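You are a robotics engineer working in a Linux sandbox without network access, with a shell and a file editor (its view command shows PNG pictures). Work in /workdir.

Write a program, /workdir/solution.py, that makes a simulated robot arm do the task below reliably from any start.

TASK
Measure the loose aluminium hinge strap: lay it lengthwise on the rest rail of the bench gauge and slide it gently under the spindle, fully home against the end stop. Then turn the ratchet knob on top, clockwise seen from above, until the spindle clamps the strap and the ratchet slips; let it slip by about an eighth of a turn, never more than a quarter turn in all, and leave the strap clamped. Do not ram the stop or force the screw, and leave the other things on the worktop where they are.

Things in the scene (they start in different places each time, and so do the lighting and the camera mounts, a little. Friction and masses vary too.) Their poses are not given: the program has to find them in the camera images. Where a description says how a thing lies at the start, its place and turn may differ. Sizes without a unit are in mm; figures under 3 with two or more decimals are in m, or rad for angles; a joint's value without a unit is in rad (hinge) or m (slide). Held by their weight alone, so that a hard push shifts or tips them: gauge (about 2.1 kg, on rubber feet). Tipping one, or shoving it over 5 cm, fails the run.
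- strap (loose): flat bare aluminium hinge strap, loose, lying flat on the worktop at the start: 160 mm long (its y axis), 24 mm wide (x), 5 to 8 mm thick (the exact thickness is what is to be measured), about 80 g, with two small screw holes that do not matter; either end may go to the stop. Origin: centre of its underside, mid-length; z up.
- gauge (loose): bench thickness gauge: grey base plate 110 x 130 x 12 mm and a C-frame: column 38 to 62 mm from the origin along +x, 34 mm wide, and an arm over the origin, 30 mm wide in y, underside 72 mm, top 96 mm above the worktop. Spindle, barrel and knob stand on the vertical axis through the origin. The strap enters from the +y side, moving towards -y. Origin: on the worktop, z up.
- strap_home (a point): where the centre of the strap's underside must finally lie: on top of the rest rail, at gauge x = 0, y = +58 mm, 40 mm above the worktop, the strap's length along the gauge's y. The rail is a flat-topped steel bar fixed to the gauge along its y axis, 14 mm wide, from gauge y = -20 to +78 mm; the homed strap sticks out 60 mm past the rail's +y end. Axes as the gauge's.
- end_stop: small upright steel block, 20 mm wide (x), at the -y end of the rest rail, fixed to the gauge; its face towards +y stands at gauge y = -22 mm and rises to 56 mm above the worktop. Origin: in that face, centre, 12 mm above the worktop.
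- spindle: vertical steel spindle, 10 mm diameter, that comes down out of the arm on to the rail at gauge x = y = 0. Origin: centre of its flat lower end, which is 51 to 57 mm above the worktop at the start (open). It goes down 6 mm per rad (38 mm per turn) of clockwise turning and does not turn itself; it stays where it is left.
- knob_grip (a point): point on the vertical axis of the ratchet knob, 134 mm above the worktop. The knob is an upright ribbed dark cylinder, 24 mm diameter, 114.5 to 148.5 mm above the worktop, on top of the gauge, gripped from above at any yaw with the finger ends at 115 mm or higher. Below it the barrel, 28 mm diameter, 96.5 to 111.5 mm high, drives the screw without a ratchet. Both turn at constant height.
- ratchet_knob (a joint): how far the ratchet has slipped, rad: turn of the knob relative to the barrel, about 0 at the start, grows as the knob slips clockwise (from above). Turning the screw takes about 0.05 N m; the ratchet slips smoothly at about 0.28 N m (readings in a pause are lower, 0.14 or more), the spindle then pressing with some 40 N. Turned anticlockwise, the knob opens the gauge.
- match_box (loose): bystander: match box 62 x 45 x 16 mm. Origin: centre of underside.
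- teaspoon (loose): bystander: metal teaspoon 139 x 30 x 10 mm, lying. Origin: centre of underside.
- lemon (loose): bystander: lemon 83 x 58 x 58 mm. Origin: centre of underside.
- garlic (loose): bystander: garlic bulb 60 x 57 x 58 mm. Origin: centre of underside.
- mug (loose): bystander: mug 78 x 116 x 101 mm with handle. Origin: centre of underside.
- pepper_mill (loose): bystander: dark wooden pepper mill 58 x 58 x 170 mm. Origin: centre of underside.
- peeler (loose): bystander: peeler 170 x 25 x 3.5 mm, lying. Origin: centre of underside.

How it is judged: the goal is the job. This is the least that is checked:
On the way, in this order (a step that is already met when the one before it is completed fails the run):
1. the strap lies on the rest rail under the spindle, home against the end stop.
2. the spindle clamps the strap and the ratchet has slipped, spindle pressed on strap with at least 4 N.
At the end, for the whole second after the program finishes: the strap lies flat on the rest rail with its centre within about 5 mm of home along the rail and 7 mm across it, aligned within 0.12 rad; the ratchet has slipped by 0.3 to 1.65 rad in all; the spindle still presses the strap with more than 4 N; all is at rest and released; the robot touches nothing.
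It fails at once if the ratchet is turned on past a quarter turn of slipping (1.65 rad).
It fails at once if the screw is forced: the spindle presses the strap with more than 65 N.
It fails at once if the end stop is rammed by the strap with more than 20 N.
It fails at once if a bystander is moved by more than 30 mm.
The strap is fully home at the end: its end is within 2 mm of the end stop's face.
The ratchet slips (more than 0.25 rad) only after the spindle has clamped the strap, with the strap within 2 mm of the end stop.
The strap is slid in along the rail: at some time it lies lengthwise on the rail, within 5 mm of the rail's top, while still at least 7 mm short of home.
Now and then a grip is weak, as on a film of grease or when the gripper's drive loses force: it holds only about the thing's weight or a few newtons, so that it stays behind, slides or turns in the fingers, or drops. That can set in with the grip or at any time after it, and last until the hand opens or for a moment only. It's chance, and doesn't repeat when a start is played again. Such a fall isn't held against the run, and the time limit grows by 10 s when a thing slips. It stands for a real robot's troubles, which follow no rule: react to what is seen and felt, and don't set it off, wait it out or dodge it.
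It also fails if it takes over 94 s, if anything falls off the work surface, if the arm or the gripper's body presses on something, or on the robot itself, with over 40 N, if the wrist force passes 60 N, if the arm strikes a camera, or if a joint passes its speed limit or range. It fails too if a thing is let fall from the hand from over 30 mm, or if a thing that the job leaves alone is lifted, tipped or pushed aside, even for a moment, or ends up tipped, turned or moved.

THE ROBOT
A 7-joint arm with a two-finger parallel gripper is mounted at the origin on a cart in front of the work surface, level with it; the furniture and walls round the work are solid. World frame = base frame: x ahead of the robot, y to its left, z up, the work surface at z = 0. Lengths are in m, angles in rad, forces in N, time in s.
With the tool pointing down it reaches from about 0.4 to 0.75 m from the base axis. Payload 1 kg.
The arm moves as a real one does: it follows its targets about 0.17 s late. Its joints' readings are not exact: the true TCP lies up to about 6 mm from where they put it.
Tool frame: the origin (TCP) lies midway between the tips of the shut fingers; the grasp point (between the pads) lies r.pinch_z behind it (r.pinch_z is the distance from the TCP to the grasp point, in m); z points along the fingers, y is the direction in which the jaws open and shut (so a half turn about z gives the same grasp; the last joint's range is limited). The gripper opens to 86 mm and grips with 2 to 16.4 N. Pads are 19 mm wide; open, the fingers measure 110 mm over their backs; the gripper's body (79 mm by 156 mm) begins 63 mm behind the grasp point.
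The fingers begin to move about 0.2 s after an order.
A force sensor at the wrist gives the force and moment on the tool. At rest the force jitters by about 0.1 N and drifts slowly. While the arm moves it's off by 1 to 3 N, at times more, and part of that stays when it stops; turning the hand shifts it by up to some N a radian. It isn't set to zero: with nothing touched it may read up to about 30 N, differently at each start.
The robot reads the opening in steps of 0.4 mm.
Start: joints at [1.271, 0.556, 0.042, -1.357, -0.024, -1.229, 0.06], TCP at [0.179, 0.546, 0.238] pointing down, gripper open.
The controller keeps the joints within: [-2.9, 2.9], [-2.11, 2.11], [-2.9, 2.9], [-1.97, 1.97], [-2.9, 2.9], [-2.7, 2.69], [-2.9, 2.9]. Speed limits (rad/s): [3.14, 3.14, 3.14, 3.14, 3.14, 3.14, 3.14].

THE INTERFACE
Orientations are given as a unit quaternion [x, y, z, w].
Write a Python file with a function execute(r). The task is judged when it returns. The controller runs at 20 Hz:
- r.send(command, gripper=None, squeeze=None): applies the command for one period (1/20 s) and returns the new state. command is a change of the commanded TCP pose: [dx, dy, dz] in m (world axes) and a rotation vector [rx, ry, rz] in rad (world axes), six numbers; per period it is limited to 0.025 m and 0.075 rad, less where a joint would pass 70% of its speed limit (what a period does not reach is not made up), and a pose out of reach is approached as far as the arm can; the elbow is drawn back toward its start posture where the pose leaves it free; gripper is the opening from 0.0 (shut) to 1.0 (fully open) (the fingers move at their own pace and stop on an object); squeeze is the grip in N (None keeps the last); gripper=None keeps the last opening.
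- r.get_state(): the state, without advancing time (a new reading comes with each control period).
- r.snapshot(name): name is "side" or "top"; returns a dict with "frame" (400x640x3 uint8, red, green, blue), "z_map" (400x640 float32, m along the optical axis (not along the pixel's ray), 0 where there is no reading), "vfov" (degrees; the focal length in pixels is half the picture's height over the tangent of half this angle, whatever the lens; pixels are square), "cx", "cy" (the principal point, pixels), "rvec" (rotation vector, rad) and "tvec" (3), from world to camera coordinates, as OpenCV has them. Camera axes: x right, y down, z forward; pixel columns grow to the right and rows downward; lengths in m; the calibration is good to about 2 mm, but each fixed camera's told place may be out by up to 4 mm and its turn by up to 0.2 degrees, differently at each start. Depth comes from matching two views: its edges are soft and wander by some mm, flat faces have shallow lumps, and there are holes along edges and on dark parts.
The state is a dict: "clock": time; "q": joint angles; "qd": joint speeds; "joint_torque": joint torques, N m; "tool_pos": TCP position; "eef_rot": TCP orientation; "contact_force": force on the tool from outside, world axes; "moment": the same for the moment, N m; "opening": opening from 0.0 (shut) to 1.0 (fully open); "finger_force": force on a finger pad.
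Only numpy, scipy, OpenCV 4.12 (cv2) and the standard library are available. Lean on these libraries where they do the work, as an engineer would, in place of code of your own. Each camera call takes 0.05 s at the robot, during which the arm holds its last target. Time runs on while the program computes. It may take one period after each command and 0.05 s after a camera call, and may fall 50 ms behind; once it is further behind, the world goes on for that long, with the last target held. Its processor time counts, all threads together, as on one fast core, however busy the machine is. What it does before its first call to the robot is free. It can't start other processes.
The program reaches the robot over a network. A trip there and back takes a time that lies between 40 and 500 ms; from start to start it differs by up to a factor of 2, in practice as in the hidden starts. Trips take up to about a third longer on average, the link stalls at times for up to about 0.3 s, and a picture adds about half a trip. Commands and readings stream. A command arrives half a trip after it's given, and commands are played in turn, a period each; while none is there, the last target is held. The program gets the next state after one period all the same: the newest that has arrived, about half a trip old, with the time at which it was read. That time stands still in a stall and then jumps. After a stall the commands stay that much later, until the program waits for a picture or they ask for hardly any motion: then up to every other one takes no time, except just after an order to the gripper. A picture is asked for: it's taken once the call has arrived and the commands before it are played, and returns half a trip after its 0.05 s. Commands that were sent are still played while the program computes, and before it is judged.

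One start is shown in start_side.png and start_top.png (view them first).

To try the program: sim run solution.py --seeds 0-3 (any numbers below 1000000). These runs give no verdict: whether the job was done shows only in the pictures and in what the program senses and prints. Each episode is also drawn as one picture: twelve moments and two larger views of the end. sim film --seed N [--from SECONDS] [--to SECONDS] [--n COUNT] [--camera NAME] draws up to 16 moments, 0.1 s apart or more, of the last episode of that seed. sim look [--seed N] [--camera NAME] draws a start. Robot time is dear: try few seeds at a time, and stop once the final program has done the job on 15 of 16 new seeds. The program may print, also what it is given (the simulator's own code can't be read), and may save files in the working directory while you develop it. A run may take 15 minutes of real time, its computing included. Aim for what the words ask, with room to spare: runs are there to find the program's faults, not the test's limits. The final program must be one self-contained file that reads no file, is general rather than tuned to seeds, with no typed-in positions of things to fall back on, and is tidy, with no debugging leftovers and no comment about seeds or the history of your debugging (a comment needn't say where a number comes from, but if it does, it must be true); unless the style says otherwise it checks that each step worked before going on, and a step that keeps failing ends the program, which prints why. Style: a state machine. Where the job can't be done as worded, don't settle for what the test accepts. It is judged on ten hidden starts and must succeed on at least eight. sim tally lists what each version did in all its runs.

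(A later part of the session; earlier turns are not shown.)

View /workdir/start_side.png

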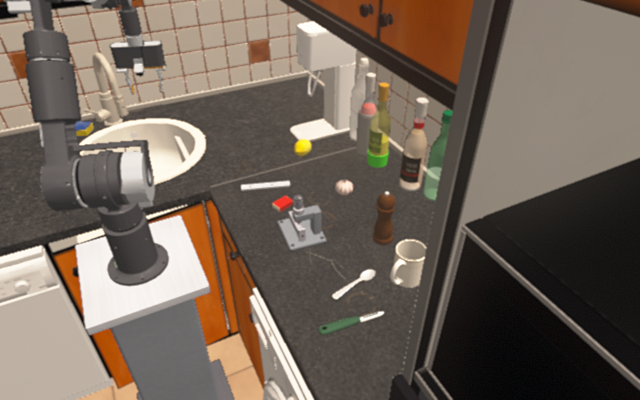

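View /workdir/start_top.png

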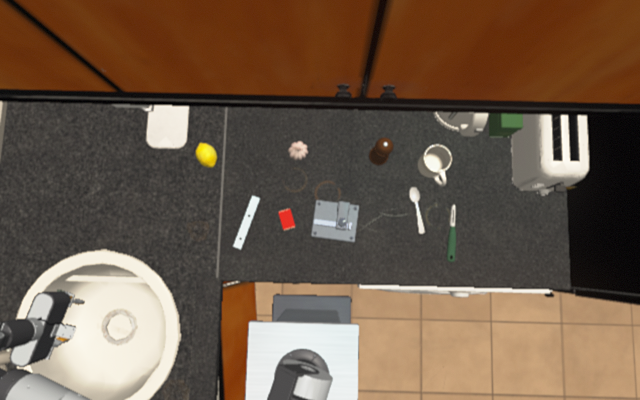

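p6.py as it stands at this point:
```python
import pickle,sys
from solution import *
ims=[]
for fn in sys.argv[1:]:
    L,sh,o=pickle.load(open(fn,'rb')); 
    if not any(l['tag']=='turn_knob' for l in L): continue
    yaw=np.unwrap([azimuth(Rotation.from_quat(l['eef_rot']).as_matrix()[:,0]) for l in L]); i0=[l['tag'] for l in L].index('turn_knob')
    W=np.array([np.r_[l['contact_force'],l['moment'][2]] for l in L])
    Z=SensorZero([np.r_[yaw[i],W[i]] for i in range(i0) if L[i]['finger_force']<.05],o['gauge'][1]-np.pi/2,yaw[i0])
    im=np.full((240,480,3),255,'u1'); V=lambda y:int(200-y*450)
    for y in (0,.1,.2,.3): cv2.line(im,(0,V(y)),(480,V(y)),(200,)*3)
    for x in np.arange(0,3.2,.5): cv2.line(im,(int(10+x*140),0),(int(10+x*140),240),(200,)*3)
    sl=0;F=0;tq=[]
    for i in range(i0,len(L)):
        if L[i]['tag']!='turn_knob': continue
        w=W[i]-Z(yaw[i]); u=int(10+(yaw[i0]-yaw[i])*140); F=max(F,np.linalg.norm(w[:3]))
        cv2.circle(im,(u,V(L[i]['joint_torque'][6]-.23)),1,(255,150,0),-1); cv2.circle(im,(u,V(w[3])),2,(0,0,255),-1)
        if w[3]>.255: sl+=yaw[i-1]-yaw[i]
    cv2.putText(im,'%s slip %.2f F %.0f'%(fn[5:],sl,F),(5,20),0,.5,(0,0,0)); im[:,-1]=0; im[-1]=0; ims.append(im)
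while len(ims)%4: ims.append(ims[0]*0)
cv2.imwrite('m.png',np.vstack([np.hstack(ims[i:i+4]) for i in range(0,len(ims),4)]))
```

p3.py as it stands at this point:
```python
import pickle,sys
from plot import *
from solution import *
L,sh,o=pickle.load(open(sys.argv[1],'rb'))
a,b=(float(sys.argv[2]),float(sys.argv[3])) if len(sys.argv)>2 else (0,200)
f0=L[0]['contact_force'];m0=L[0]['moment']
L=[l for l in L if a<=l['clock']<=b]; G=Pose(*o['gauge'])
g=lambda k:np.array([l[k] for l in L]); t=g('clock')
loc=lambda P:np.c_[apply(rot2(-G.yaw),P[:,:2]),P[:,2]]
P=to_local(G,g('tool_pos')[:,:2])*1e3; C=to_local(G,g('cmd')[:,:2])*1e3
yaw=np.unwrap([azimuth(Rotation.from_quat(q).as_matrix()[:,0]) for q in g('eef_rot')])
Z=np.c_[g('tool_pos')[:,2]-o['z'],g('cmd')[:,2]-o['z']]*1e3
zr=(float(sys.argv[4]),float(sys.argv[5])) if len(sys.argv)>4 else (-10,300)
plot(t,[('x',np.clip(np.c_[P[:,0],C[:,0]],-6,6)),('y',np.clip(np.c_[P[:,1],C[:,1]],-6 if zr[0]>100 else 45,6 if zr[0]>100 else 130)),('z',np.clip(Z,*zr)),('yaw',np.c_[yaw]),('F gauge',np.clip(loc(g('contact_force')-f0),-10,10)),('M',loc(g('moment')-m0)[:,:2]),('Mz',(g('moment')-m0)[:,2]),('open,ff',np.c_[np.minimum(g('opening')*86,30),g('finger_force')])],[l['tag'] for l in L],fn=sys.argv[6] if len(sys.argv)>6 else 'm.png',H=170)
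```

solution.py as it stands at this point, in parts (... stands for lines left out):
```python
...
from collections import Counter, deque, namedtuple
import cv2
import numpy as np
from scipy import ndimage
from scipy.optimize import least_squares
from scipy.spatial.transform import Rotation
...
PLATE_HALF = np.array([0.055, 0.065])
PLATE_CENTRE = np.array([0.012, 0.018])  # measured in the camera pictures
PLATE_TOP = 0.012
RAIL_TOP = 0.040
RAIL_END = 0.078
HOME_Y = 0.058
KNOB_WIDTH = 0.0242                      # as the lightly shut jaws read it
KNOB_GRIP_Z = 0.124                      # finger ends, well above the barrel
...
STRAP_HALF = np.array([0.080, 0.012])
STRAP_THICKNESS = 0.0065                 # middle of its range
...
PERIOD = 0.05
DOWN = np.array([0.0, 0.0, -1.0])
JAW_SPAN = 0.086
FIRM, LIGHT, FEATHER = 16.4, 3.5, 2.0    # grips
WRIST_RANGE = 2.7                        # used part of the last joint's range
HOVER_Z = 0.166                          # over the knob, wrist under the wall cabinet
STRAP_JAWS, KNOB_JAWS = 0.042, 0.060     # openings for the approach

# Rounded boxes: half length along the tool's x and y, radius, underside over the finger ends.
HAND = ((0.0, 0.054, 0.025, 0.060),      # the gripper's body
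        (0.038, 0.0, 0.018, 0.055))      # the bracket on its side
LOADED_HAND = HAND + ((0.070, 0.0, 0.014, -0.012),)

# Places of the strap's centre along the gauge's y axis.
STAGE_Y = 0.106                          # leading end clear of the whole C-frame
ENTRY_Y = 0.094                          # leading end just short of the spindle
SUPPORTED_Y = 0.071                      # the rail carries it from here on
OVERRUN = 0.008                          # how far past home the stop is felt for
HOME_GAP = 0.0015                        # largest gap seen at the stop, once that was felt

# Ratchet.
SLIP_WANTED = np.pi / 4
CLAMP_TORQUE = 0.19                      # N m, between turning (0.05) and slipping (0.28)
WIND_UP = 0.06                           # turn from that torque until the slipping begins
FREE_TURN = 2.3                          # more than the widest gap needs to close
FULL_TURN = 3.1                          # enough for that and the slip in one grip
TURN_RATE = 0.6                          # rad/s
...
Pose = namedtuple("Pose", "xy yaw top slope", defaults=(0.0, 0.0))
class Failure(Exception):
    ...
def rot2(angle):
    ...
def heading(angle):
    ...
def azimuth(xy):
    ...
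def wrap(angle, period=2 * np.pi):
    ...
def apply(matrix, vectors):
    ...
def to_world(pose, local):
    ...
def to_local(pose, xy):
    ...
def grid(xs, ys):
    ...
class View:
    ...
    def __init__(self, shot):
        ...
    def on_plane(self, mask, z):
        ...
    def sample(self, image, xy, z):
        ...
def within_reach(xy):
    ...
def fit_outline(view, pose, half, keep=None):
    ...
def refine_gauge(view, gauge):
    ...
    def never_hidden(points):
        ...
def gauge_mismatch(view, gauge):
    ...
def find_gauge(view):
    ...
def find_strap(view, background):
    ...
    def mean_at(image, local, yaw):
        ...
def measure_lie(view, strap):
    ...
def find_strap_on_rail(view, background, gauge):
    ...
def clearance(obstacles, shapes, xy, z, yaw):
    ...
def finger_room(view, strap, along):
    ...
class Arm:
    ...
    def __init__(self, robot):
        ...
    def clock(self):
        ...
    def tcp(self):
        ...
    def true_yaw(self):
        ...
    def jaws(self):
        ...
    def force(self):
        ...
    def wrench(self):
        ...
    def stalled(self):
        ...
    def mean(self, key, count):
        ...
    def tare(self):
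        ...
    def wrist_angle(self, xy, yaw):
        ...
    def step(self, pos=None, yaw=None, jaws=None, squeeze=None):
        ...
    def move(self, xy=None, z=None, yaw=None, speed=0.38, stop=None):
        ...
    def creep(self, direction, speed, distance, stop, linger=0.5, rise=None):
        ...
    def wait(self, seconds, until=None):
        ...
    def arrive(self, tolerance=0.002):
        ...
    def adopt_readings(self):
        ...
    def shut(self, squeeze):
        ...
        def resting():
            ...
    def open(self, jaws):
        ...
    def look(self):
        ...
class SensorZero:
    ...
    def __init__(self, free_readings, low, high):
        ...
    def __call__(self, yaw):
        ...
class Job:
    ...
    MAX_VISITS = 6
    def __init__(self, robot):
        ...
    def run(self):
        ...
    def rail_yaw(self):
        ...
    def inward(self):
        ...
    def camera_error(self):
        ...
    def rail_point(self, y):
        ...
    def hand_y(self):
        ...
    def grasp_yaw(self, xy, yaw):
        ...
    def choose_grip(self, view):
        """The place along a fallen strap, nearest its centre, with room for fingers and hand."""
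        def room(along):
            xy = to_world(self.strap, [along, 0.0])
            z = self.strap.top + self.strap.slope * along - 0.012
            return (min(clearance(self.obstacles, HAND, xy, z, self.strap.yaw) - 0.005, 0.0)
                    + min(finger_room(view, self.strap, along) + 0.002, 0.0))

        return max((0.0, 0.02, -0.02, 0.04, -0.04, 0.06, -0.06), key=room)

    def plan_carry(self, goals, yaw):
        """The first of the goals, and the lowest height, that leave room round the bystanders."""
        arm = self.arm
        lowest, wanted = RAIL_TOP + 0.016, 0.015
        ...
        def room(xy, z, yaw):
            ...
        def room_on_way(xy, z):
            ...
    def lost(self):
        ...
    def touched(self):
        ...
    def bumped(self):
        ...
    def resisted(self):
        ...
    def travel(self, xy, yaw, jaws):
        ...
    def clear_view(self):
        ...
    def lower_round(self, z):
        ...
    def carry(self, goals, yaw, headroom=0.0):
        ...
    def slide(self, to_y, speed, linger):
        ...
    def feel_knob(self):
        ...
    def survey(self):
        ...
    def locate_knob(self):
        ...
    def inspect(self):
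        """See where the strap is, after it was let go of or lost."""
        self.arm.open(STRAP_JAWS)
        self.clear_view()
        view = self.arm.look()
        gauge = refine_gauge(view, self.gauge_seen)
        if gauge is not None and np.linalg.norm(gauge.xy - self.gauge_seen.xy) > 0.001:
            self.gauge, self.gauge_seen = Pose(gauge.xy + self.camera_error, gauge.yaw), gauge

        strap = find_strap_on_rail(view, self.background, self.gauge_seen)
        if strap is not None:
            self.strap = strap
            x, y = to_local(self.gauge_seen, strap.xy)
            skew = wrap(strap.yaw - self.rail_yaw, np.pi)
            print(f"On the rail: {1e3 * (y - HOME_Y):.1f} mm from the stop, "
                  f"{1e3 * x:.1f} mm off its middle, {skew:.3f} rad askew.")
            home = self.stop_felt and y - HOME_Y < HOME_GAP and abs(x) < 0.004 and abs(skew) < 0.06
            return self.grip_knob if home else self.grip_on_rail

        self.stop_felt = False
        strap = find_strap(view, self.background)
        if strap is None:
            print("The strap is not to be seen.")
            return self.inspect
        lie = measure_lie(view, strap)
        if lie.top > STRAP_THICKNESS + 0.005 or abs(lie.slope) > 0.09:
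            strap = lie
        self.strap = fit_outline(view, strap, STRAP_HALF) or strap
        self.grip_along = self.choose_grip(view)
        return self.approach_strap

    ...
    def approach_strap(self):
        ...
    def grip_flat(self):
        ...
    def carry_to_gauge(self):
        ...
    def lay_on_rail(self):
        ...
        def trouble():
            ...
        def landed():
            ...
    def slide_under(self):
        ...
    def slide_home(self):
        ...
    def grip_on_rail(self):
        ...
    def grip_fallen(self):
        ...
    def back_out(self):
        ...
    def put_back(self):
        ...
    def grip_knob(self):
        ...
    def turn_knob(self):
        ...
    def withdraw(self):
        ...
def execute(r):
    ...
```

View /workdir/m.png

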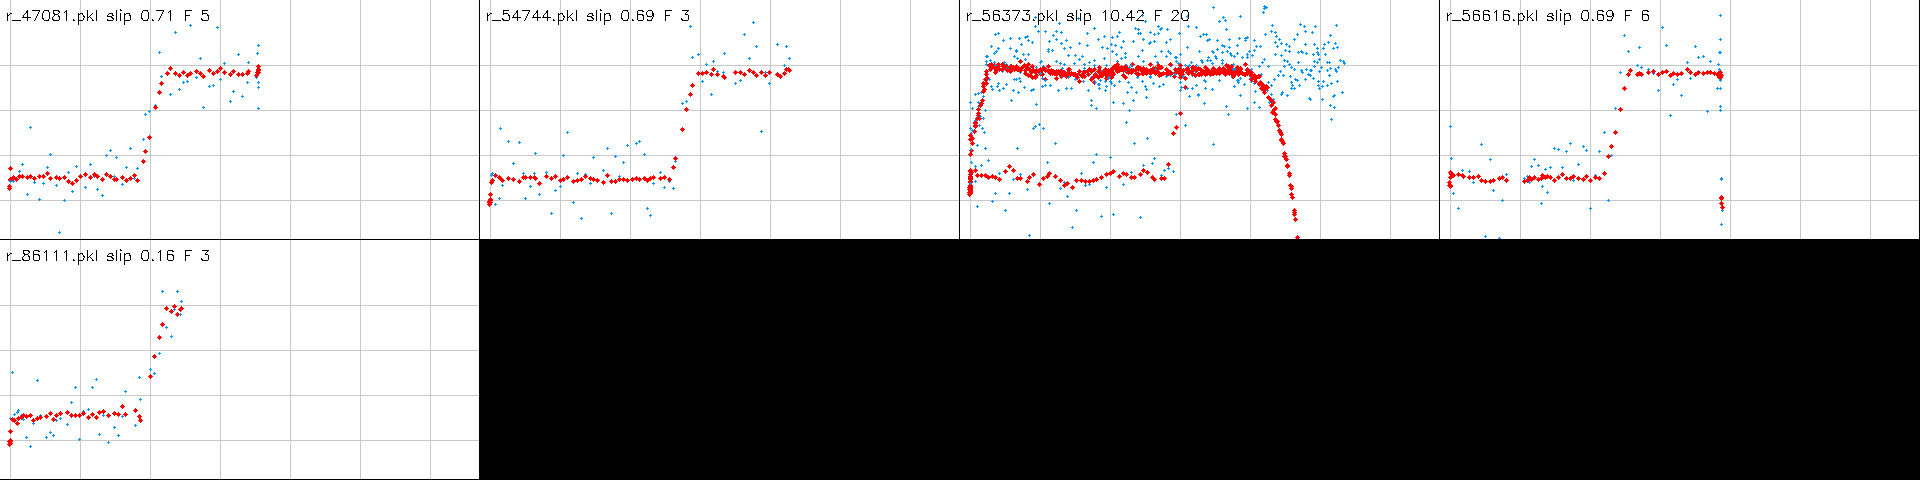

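```bash
cd /workdir; mkdir -p old; mv data/r_* old/; cat > short.py <<'E'
import sys,re
out=''
for l in sys.stdin:
    m=re.match(r'\s+([\d.]+) s  (\w+)$',l)
    if m: out+=' %s@%s'%(m[2],m[1].split('.')[0]); continue
    if out: print('   ',out); out=''
    if 'printed:' not in l and 'drawn' not in l: print(l.rstrip().replace('(forces smoothed over 0.04 s; joint_speed as a share of its limit)',''))
E
cat solution.py harness.py > dev.py; sim run dev.py --seeds 12,38,10,24,27,29 | python3 short.py; python3 p6.py data/r_*.pkl
```

View /workdir/m.png

```text
seed 12: ran (44.5 s, 0.4 s of it while the program computed)
  peaks : {'wrist_N': 8.96, 'joint_speed': 0.54}
     survey@0 locate_knob@0 approach_strap@9 grip_flat@14 carry_to_gauge@17 lay_on_rail@19 slide_under@23 slide_home@25 inspect@28
    On the rail: -0.2 mm from the stop, -0.6 mm off its middle, -0.001 rad askew.
     grip_knob@32 turn_knob@36 withdraw@41
    Done: the strap is clamped and the ratchet slipped by 0.76 rad.
    data/r_86111.pkl gauge [ 0.4927 -0.057 ] -0.19 cam->arm mm [ 1.4 -6.3] z 1.2 h 0.0
seed 38: ran (43.06 s, 0.43 s of it while the program computed)
  peaks : {'wrist_N': 12.83, 'joint_speed': 0.54}
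     survey@0 locate_knob@0 approach_strap@9 grip_flat@13 carry_to_gauge@16 lay_on_rail@18 slide_under@22 slide_home@24 inspect@27
    On the rail: -1.1 mm from the stop, 0.2 mm off its middle, 0.007 rad askew.
     grip_knob@31 turn_knob@35 withdraw@40
    Done: the strap is clamped and the ratchet slipped by 0.78 rad.
    data/r_56373.pkl gauge [ 0.5388 -0.2709] 0.08 cam->arm mm [-0.6 -8. ] z 1.0 h 0.0
seed 10: ran (65.68 s, 0.61 s of it while the program computed)
  peaks : {'wrist_N': 13.94, 'joint_speed': 0.54}
     survey@0 locate_knob@0 approach_strap@10 grip_flat@14 carry_to_gauge@17 lay_on_rail@19 slide_under@23 slide_home@25 inspect@29
    On the rail: -0.3 mm from the stop, -0.1 mm off its middle, 0.013 rad askew.
     grip_on_rail@33 slide_home@38 inspect@39
    On the rail: -0.3 mm from the stop, -0.3 mm off its middle, 0.009 rad askew.
     grip_on_rail@43 slide_home@48 inspect@49
    On the rail: -0.0 mm from the stop, -0.1 mm off its middle, 0.005 rad askew.
     grip_knob@53 turn_knob@57 withdraw@62
    Done: the strap is clamped and the ratchet slipped by 0.78 rad.
    data/r_71802.pkl gauge [ 0.487  -0.1349] -0.21 cam->arm mm [ 0.6 -5.7] z 1.1 h 0.0
seed 24: ran (78.48 s, 0.29 s of it while the program computed)
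  peaks : {'wrist_N': 9.75, 'joint_speed': 0.54}
     survey@0 locate_knob@0 approach_strap@9 grip_flat@13 carry_to_gauge@16 lay_on_rail@18 back_out@23 put_back@24 inspect@29 approach_strap@32 grip_fallen@35 put_back@38 inspect@42 approach_strap@45 grip_flat@48 carry_to_gauge@52 lay_on_rail@54 slide_under@58 slide_home@60 inspect@63
    On the rail: -0.6 mm from the stop, -0.7 mm off its middle, 0.007 rad askew.
     grip_knob@66 turn_knob@70 withdraw@75
    Done: the strap is clamped and the ratchet slipped by 0.76 rad.
    data/r_51989.pkl gauge [ 0.4324 -0.2468] 0.01 cam->arm mm [ 1.5 -8.8] z 1.2 h 0.0
seed 27: ran (41.37 s, 0.15 s of it while the program computed)
  peaks : {'wrist_N': 10.43, 'joint_speed': 0.54}
     survey@0 locate_knob@0 approach_strap@8 grip_flat@12 carry_to_gauge@14 lay_on_rail@16 slide_under@19 slide_home@22 inspect@25
    On the rail: 0.6 mm from the stop, -0.8 mm off its middle, 0.002 rad askew.
     grip_knob@28 turn_knob@32 withdraw@38
    Done: the strap is clamped and the ratchet slipped by 0.77 rad.
    data/r_94557.pkl gauge [ 0.5353 -0.058 ] -0.1 cam->arm mm [-0.8 -4.1] z 1.1 h 0.0
seed 29: ran (44.74 s, 0.6 s of it while the program computed)
  peaks : {'wrist_N': 15.7, 'joint_speed': 0.57}
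     survey@0 locate_knob@0 approach_strap@10 grip_flat@14 carry_to_gauge@17 lay_on_rail@19 slide_under@23 slide_home@25 inspect@27
    On the rail: -0.1 mm from the stop, -2.1 mm off its middle, 0.016 rad askew.
     grip_knob@31 turn_knob@35 withdraw@41
    Done: the strap is clamped and the ratchet slipped by 0.78 rad.
    data/r_63504.pkl gauge [ 0.4062 -0.1453] -0.14 cam->arm mm [ 2.5 -5.3] z 1.0 h 0.0
6 run
```

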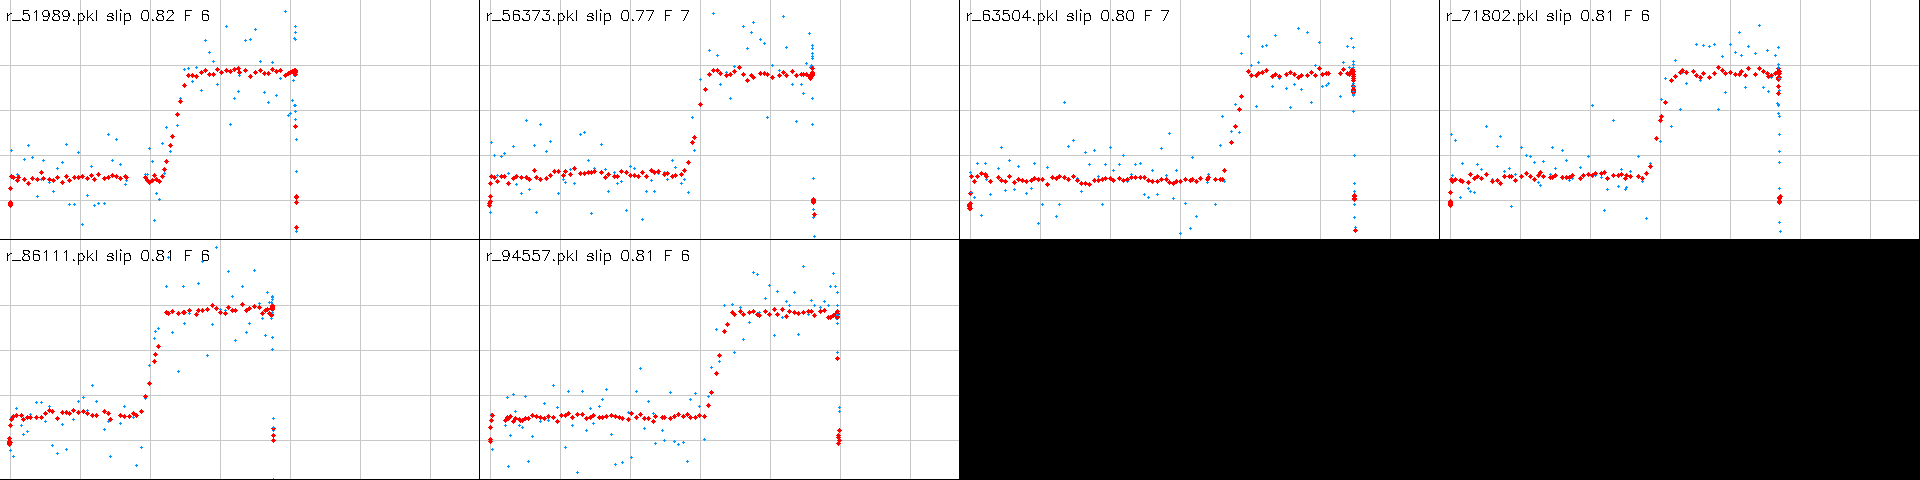

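```bash
cd /workdir; python3 p3.py data/r_71802.pkl 19 51 34 50 m.png; python3 p3.py data/r_51989.pkl 14 41 -2 60 m2.png; sim film --seed 24 --from 16 --to 42 --n 16
```

View /workdir/m.png

View /workdir/m2.png

```text
picture: /workdir/pics/part_0_24.png
```

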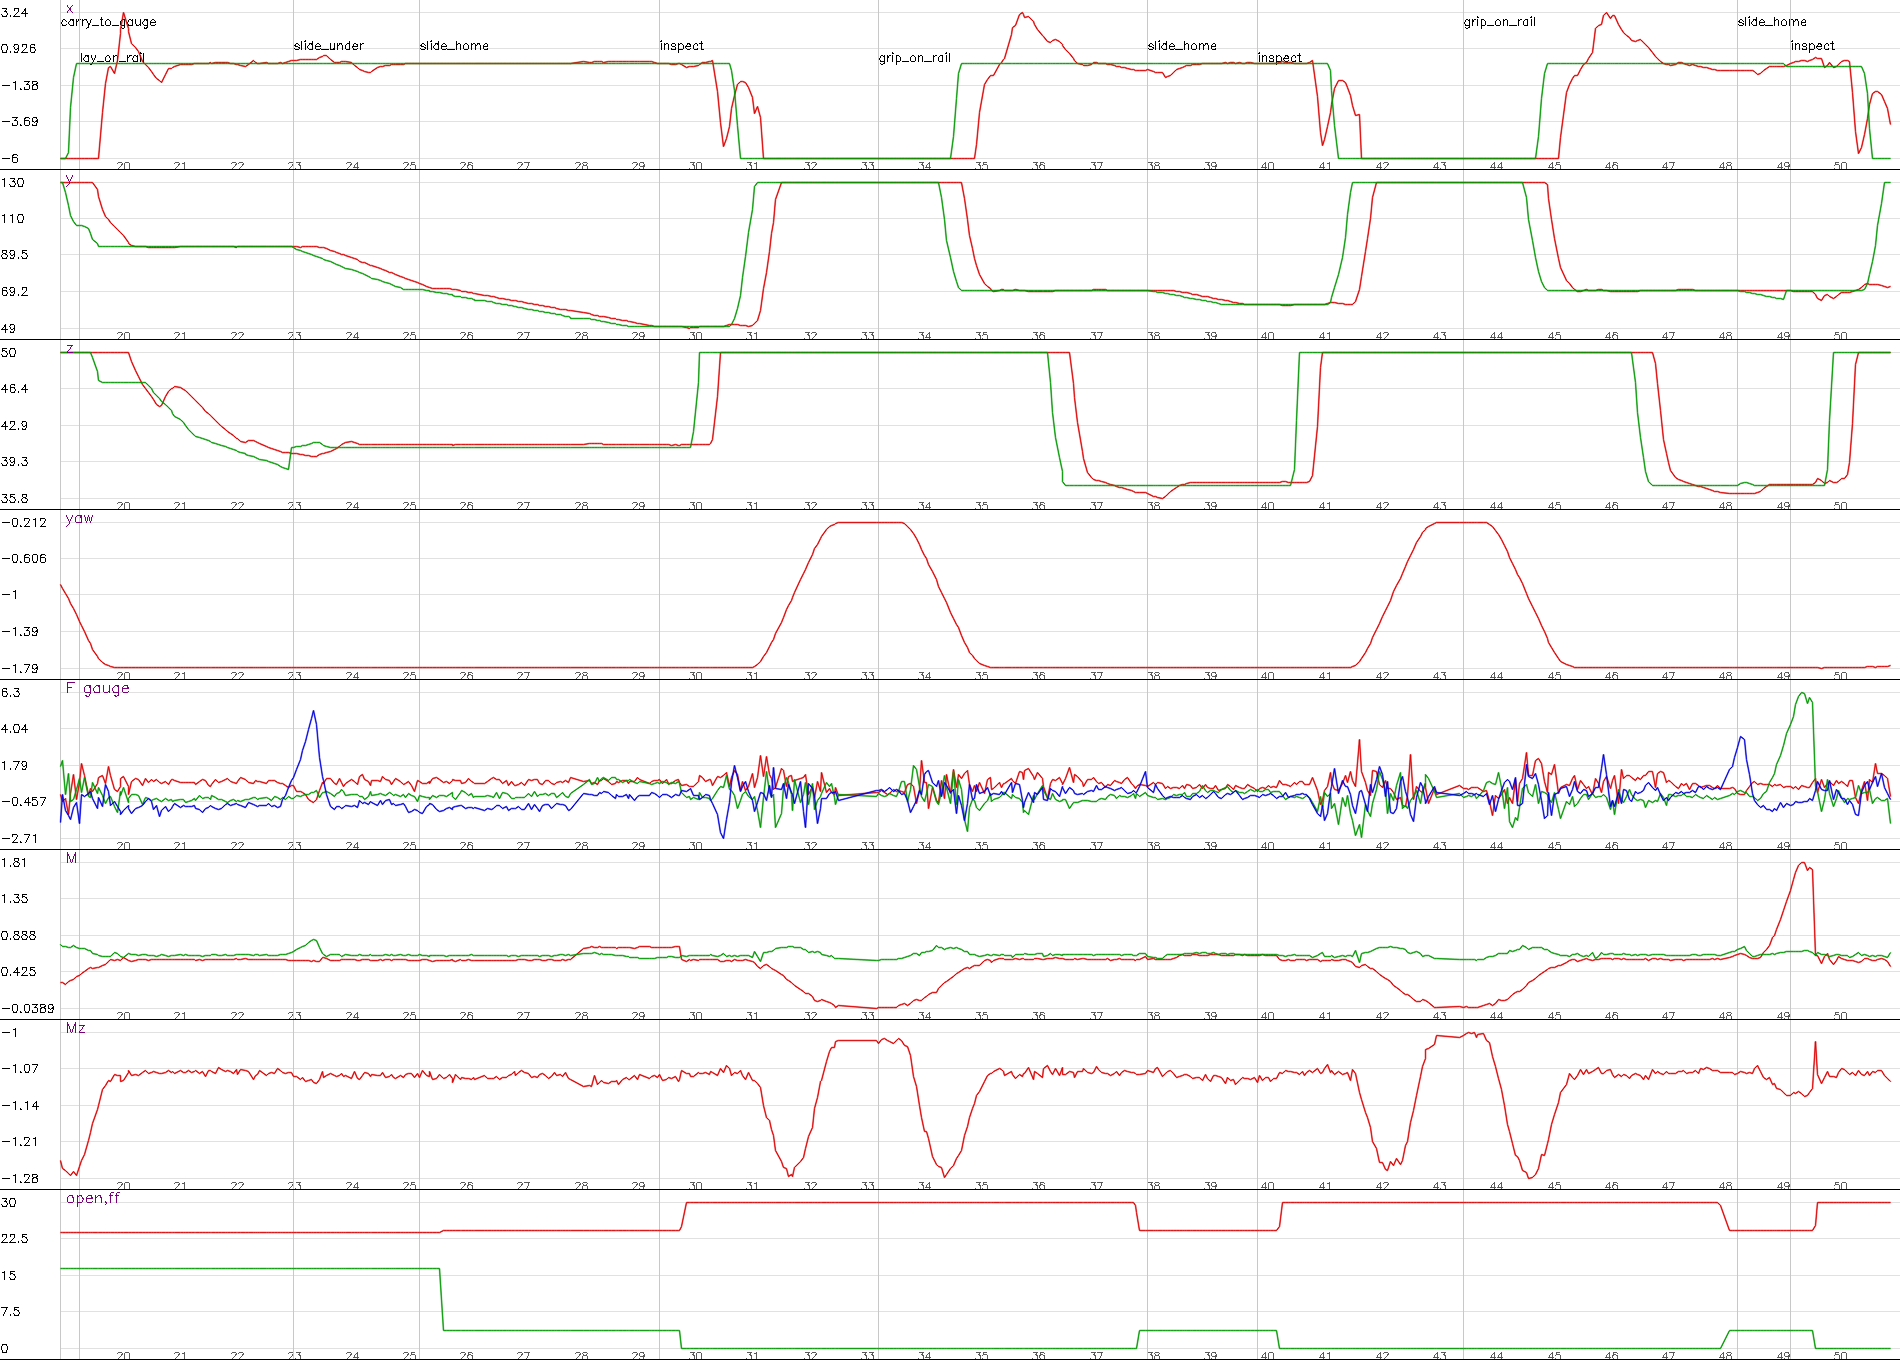

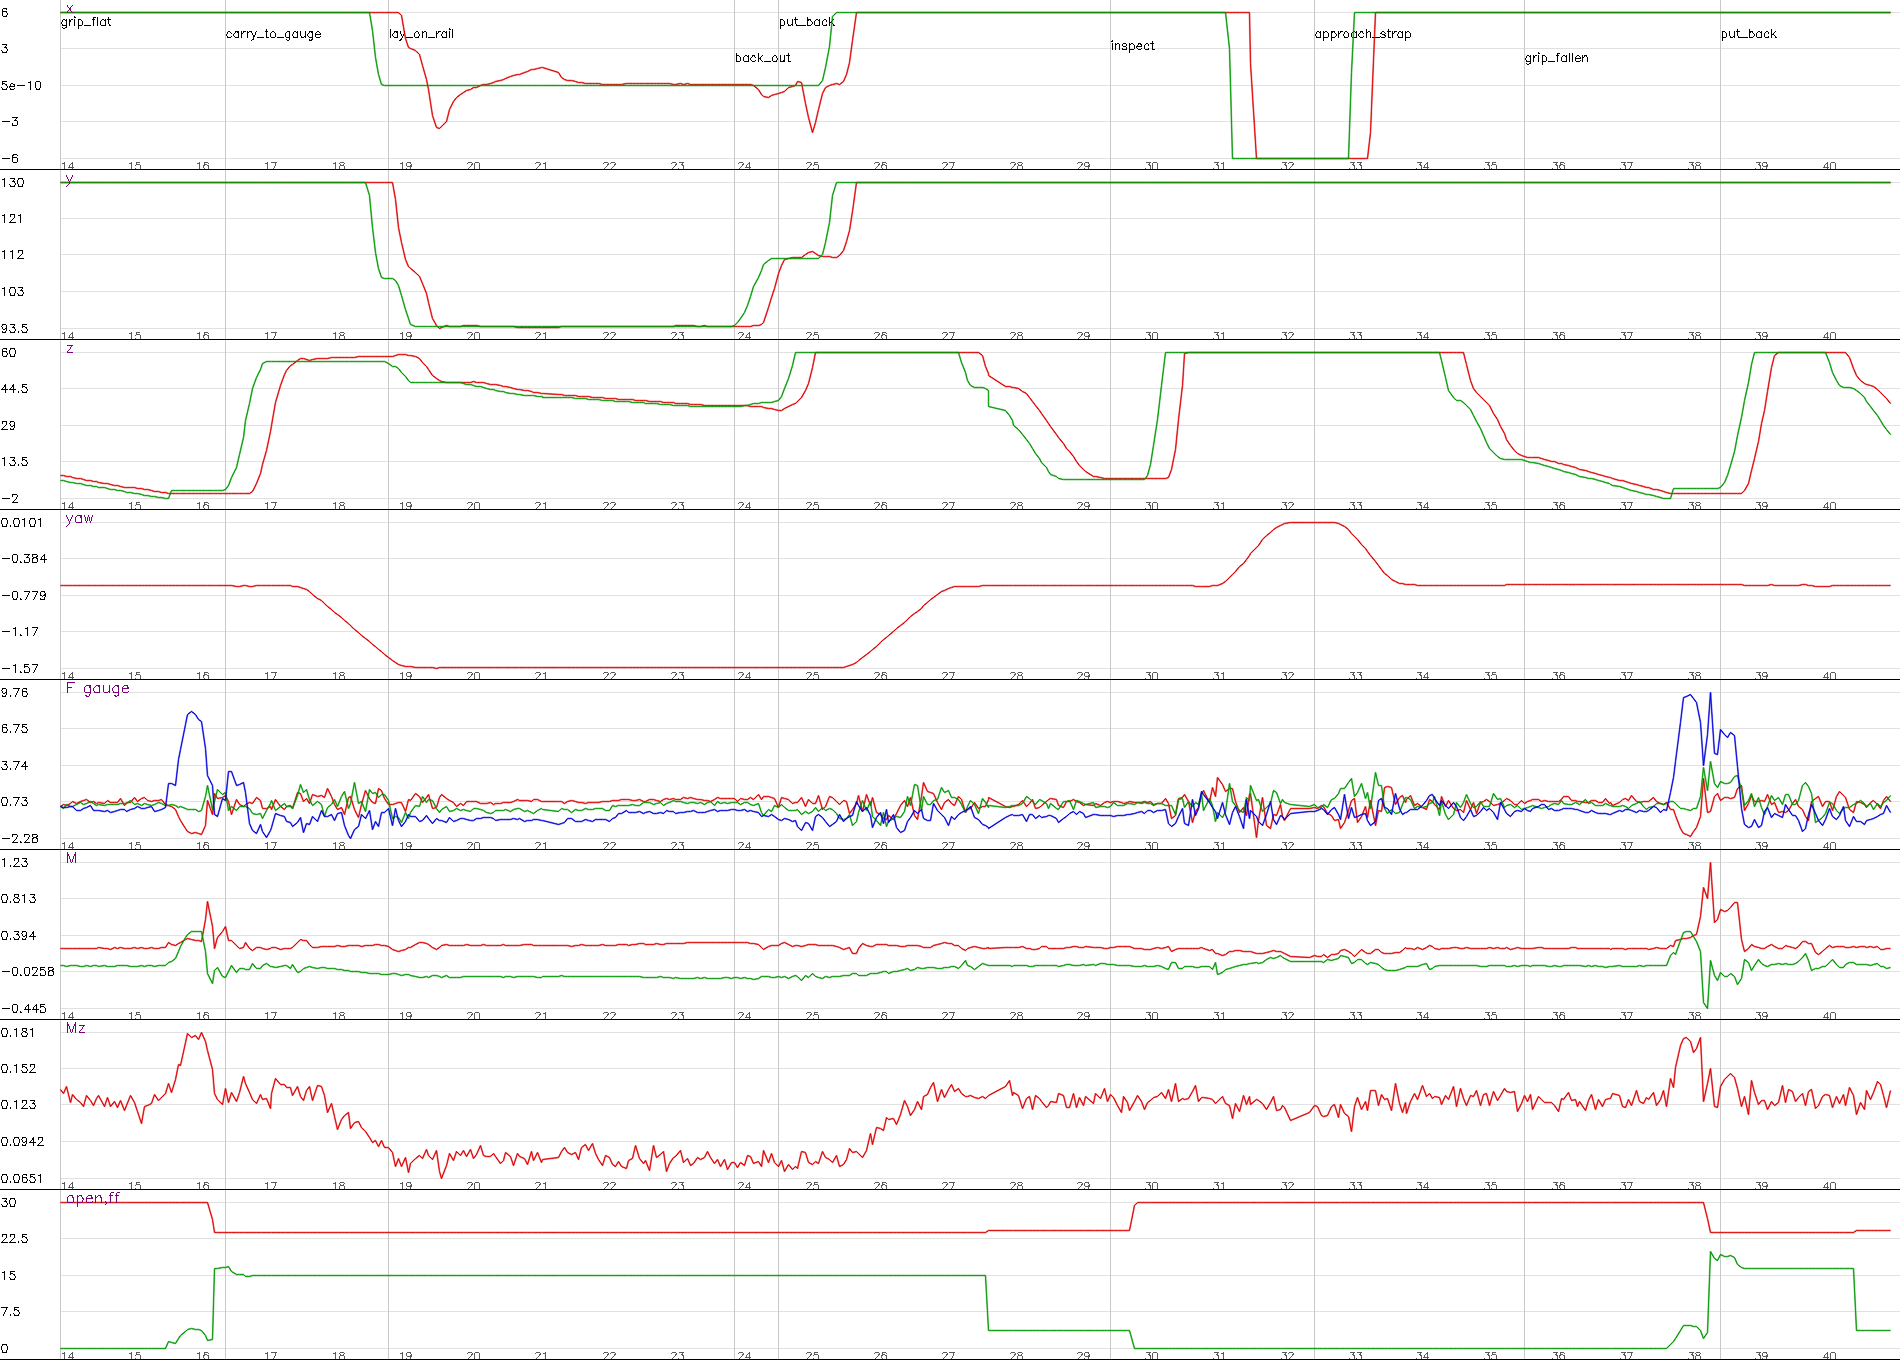

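```bash
cd /workdir; cat > t4.py <<'E'
from solution import *
import pickle,sys
np.set_printoptions(precision=3,suppress=True)
L,sh,o=pickle.load(open('data/r_51989.pkl','rb')); v0=View(sh[0][1])
for k in (0,1,2):
    v=View(sh[k][1]); s=find_strap(v,v.worktop_grey); s=fit_outline(v,s,STRAP_HALF); print(s,measure_lie(v,s)[2:],[round(finger_room(v,s,a),4) for a in (0,.02,-.02)])
    P=to_world(s,grid(np.linspace(-.07,.07,8),[0.]));print(v.sample(cv2.blur(v.height,(3,3)),P,0.006).ravel())
import glob
for fn in glob.glob('data/r_*')+glob.glob('old/r_*'):
    L,sh,o=pickle.load(open(fn,'rb')); v=View(sh[0][1]); s=fit_outline(v,find_strap(v,v.worktop_grey),STRAP_HALF)
    H=cv2.blur(v.height,(5,5)); rgb=sh[0][1]['frame'].astype(int); red=ndimage.binary_erosion((rgb[...,0]>150)&(rgb[...,1]<70)&v.in_reach,iterations=2)
    tab=ndimage.binary_erosion((abs(v.grey-v.worktop_grey)<14)&v.in_reach&(v.points[...,0]>.32)&(v.points[...,0]<.65)&(abs(v.points[...,1])<.4),iterations=4)
    print(np.array(measure_lie(v,s)[2:]),round(finger_room(v,s,0),4),'box',np.percentile(H[red],[10,50]),'table',np.percentile(H[tab],[1,50,99]))
E
python3 t4.py
```

```text
Pose(xy=array([0.546, 0.206]), yaw=np.float64(2.4615520776044093), top=0.0065, slope=0.0) (np.float64(0.00598256028998436), np.float64(-0.044333031290684645)) [np.float32(0.0085), np.float32(0.0062), np.float32(0.0079)]
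[0.008 0.01  0.008 0.004 0.003 0.008 0.004 0.007]
Pose(xy=array([0.544, 0.203]), yaw=np.float64(2.4718984697747155), top=0.0065, slope=0.0) (np.float64(0.0077765612427132215), np.float64(-0.037063228456148824)) [np.float32(0.0063), np.float32(0.0054), np.float32(0.0063)]
[0.007 0.01  0.011 0.006 0.004 0.008 0.007 0.005]
Pose(xy=array([0.575, 0.178]), yaw=np.float64(2.470097833096779), top=0.0065, slope=0.0) (np.float64(0.006914576672562976), np.float64(-0.03194521298740034)) [np.float32(0.0045), np.float32(0.0054), np.float32(0.004)]
[0.004 0.008 0.008 0.011 0.012 0.006 0.004 0.006]
[ 0.006 -0.044] 0.0085 box [0.012 0.016] table [-0.005 -0.     0.007]
[0.005 0.004] 0.0068 box [0.012 0.016] table [-0.006 -0.     0.008]
[ 0.005 -0.029] 0.0052 box [0.011 0.013] table [-0.005 -0.     0.005]
[ 0.006 -0.029] 0.0032 box [0.011 0.014] table [-0.006 -0.     0.005]
[0.005 0.008] 0.0053 box [0.011 0.015] table [-0.005 -0.     0.006]
[0.004 0.023] 0.0017 box [0.012 0.013] table [-0.007 -0.001  0.005]
[ 0.005 -0.027] 0.0021 box [0.011 0.015] table [-0.005 -0.001  0.005]
[ 0.005 -0.029] 0.0052 box [0.011 0.013] table [-0.005 -0.     0.005]
[0.005 0.053] 0.0046 box [0.01  0.014] table [-0.005 -0.     0.005]
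[ 0.006 -0.029] 0.0032 box [0.011 0.014] table [-0.006 -0.     0.005]
[0.005 0.004] 0.0081 box [0.013 0.015] table [-0.005 -0.     0.006]
```

```bash
cd /workdir; python3 - <<'E'
s=open('solution.py').read()
def rep(a,b):
    global s
    assert s.count(a)==1,(s.count(a),a); s=s.replace(a,b)
rep("0.025, 0.060),","0.025, 0.070),"); rep("0.018, 0.055))","0.018, 0.066))")
rep("z = self.strap.top + self.strap.slope * along - 0.012","z = max(self.strap.top + self.strap.slope * along - 0.014, 0.0)")
rep("return max((0.0, 0.02, -0.02, 0.04, -0.04, 0.06, -0.06), key=room)","return max((0.0, 0.02, -0.02, 0.04, -0.04, 0.06, -0.06), key=lambda along: room(along) - 0.08 * abs(along))")
rep("""HOME_GAP = 0.0015                        # largest gap seen at the stop, once that was felt""","""GAP_IF_FELT, GAP_IF_UNFELT = 0.0015, 0.0006  # largest gap to the stop accepted in the picture""")
rep("""            home = self.stop_felt and y - HOME_Y < HOME_GAP and abs(x) < 0.004 and abs(skew) < 0.06
            return self.grip_knob if home else self.grip_on_rail""","""            home = y - HOME_Y < (GAP_IF_FELT if self.stop_felt else GAP_IF_UNFELT)
            return self.grip_knob if home and abs(x) < 0.004 and abs(skew) < 0.06 else self.grip_on_rail""")
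open('solution.py','w').write(s)
E
cat > faults.py <<'E'

PLAN={54744:('carry_to_gauge',32),47081:('lay_on_rail',40),56616:('slide_under',14),86111:('lay_on_rail',6),94557:('slide_under',42),63504:('carry_to_gauge',30),71802:('carry_to_gauge',22),56373:('turn_knob',40),62657:('lay_on_rail',30),55847:('carry_to_gauge',30),57605:('carry_to_gauge',28),49184:('slide_under',8)}
def FAULT(s,c,g,sq):
    tag,k=PLAN[int(abs(s.shots[0][1]['tvec'][0])*1e6)]
    if s.fault is None and s.tag==tag and len(s.log)-s.t0>=k:
        s.fault=len(s.log); _b.print('FAULT',s.tag)
        return (c,0.0,2.0) if tag=='turn_knob' else (c,0.35,None)
    if s.fault is not None and tag!='turn_knob' and len(s.log)==s.fault+6 and g is None and s.tag!='inspect': return c,0.0,None
    return c,g,sq
E
cat >> harness.py <<'E'
E
rm data/r_*; cat solution.py harness.py faults.py > devf.py; sim run devf.py --seeds 0,13,3,12,38 | python3 short.py
cat > p7.py <<'E'
import pickle,sys
from solution import *
rows=[]
for fn in sys.argv[1:]:
    L,sh,o=pickle.load(open(fn,'rb')); v0=View(sh[0][1]); ims=[]
    for t,d in sh[:5]: ims.append(cv2.resize(d['frame'][125:295,175:425,::-1],None,fx=1.55,fy=1.55,interpolation=cv2.INTER_CUBIC))
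    cv2.putText(ims[0],fn[7:12],(5,250),0,.6,(0,255,255))
    rows.append(np.hstack(ims+[ims[0]*0]*(5-len(ims))))
cv2.imwrite('m.png',np.vstack(rows))
E
python3 p7.py data/r_*
```

View /workdir/m.png

```text
seed 0: ran (72.12 s, 0.66 s of it while the program computed)
  peaks : {'wrist_N': 10.83, 'joint_speed': 0.57}
     survey@0 locate_knob@0 approach_strap@9 grip_flat@13 carry_to_gauge@16
    FAULT carry_to_gauge
     lay_on_rail@18 back_out@18 inspect@18 approach_strap@22 grip_fallen@26 put_back@30 inspect@35 approach_strap@39 grip_flat@43 carry_to_gauge@46 lay_on_rail@48 slide_under@50 slide_home@52 inspect@56
    On the rail: -0.6 mm from the stop, 0.1 mm off its middle, 0.005 rad askew.
     grip_knob@59 turn_knob@64 withdraw@69
    Done: the strap is clamped and the ratchet slipped by 0.76 rad.
    data/r_54744.pkl gauge [ 0.4297 -0.1324] -0.29 cam->arm mm [-2.  -4.5] z 1.1 h 0.0
seed 13: ran (104.68 s, 0.71 s of it while the program computed)
  peaks : {'wrist_N': 13.37, 'joint_speed': 0.54}
     survey@0 locate_knob@0 approach_strap@9 grip_flat@13 carry_to_gauge@16 lay_on_rail@18
    FAULT lay_on_rail
     back_out@20 inspect@20 approach_strap@24 grip_fallen@28 inspect@30 approach_strap@33 grip_fallen@37 inspect@39 approach_strap@42 grip_fallen@46 inspect@48 approach_strap@51 grip_flat@55 carry_to_gauge@58 lay_on_rail@59 slide_under@63 back_out@64 put_back@65 inspect@70 approach_strap@73 grip_flat@76 carry_to_gauge@78 lay_on_rail@80 slide_under@84 slide_home@86 inspect@89
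    On the rail: 0.6 mm from the stop, -0.0 mm off its middle, 0.012 rad askew.
     grip_knob@92 turn_knob@97 withdraw@101
    Done: the strap is clamped and the ratchet slipped by 0.76 rad.
    data/r_47081.pkl gauge [ 0.4559 -0.1079] -0.14 cam->arm mm [-5.5 -5.4] z 1.0 h 0.0
seed 3: ran (53.0 s, 0.51 s of it while the program computed)
  peaks : {'wrist_N': 12.21, 'joint_speed': 0.54}
     survey@0 locate_knob@0 approach_strap@9 grip_flat@13 carry_to_gauge@16 lay_on_rail@19 slide_under@23
    FAULT slide_under
     back_out@24 inspect@24
    On the rail: 20.8 mm from the stop, -0.2 mm off its middle, 0.023 rad askew.
     grip_on_rail@28 slide_home@33 inspect@37
    On the rail: -0.0 mm from the stop, 0.5 mm off its middle, 0.015 rad askew.
     grip_knob@41 turn_knob@45 withdraw@50
    Done: the strap is clamped and the ratchet slipped by 0.77 rad.
    data/r_56616.pkl gauge [ 0.5465 -0.2611] 0.05 cam->arm mm [-0.3 -1.4] z 1.1 h 0.0
seed 12: ran (75.49 s, 0.6 s of it while the program computed)
  peaks : {'wrist_N': 10.92, 'joint_speed': 0.54}
     survey@0 locate_knob@0 approach_strap@10 grip_flat@14 carry_to_gauge@17 lay_on_rail@19
    FAULT lay_on_rail
     back_out@21 inspect@21 approach_strap@25 grip_fallen@29 put_back@33 inspect@38 approach_strap@42 grip_flat@45 carry_to_gauge@48 lay_on_rail@50 slide_under@54 slide_home@56 inspect@59
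    On the rail: -0.1 mm from the stop, -0.9 mm off its middle, -0.002 rad askew.
     grip_knob@63 turn_knob@67 withdraw@72
    Done: the strap is clamped and the ratchet slipped by 0.77 rad.
    data/r_86111.pkl gauge [ 0.4927 -0.0569] -0.19 cam->arm mm [ 1.4 -6.2] z 1.2 h 0.0
seed 38: ran (50.17 s, 0.22 s of it while the program computed)
  peaks : {'wrist_N': 12.83, 'joint_speed': 0.53}
     survey@0 locate_knob@0 approach_strap@9 grip_flat@13 carry_to_gauge@16 lay_on_rail@18 slide_under@22 slide_home@24 inspect@27
    On the rail: -1.1 mm from the stop, 0.5 mm off its middle, 0.008 rad askew.
     grip_knob@31 turn_knob@35
    FAULT turn_knob
     grip_knob@41 turn_knob@44 withdraw@47
    Done: the strap is clamped and the ratchet slipped by 0.76 rad.
    data/r_56373.pkl gauge [ 0.5388 -0.271 ] 0.08 cam->arm mm [-0.6 -8.1] z 0.9 h 0.0
5 run
```

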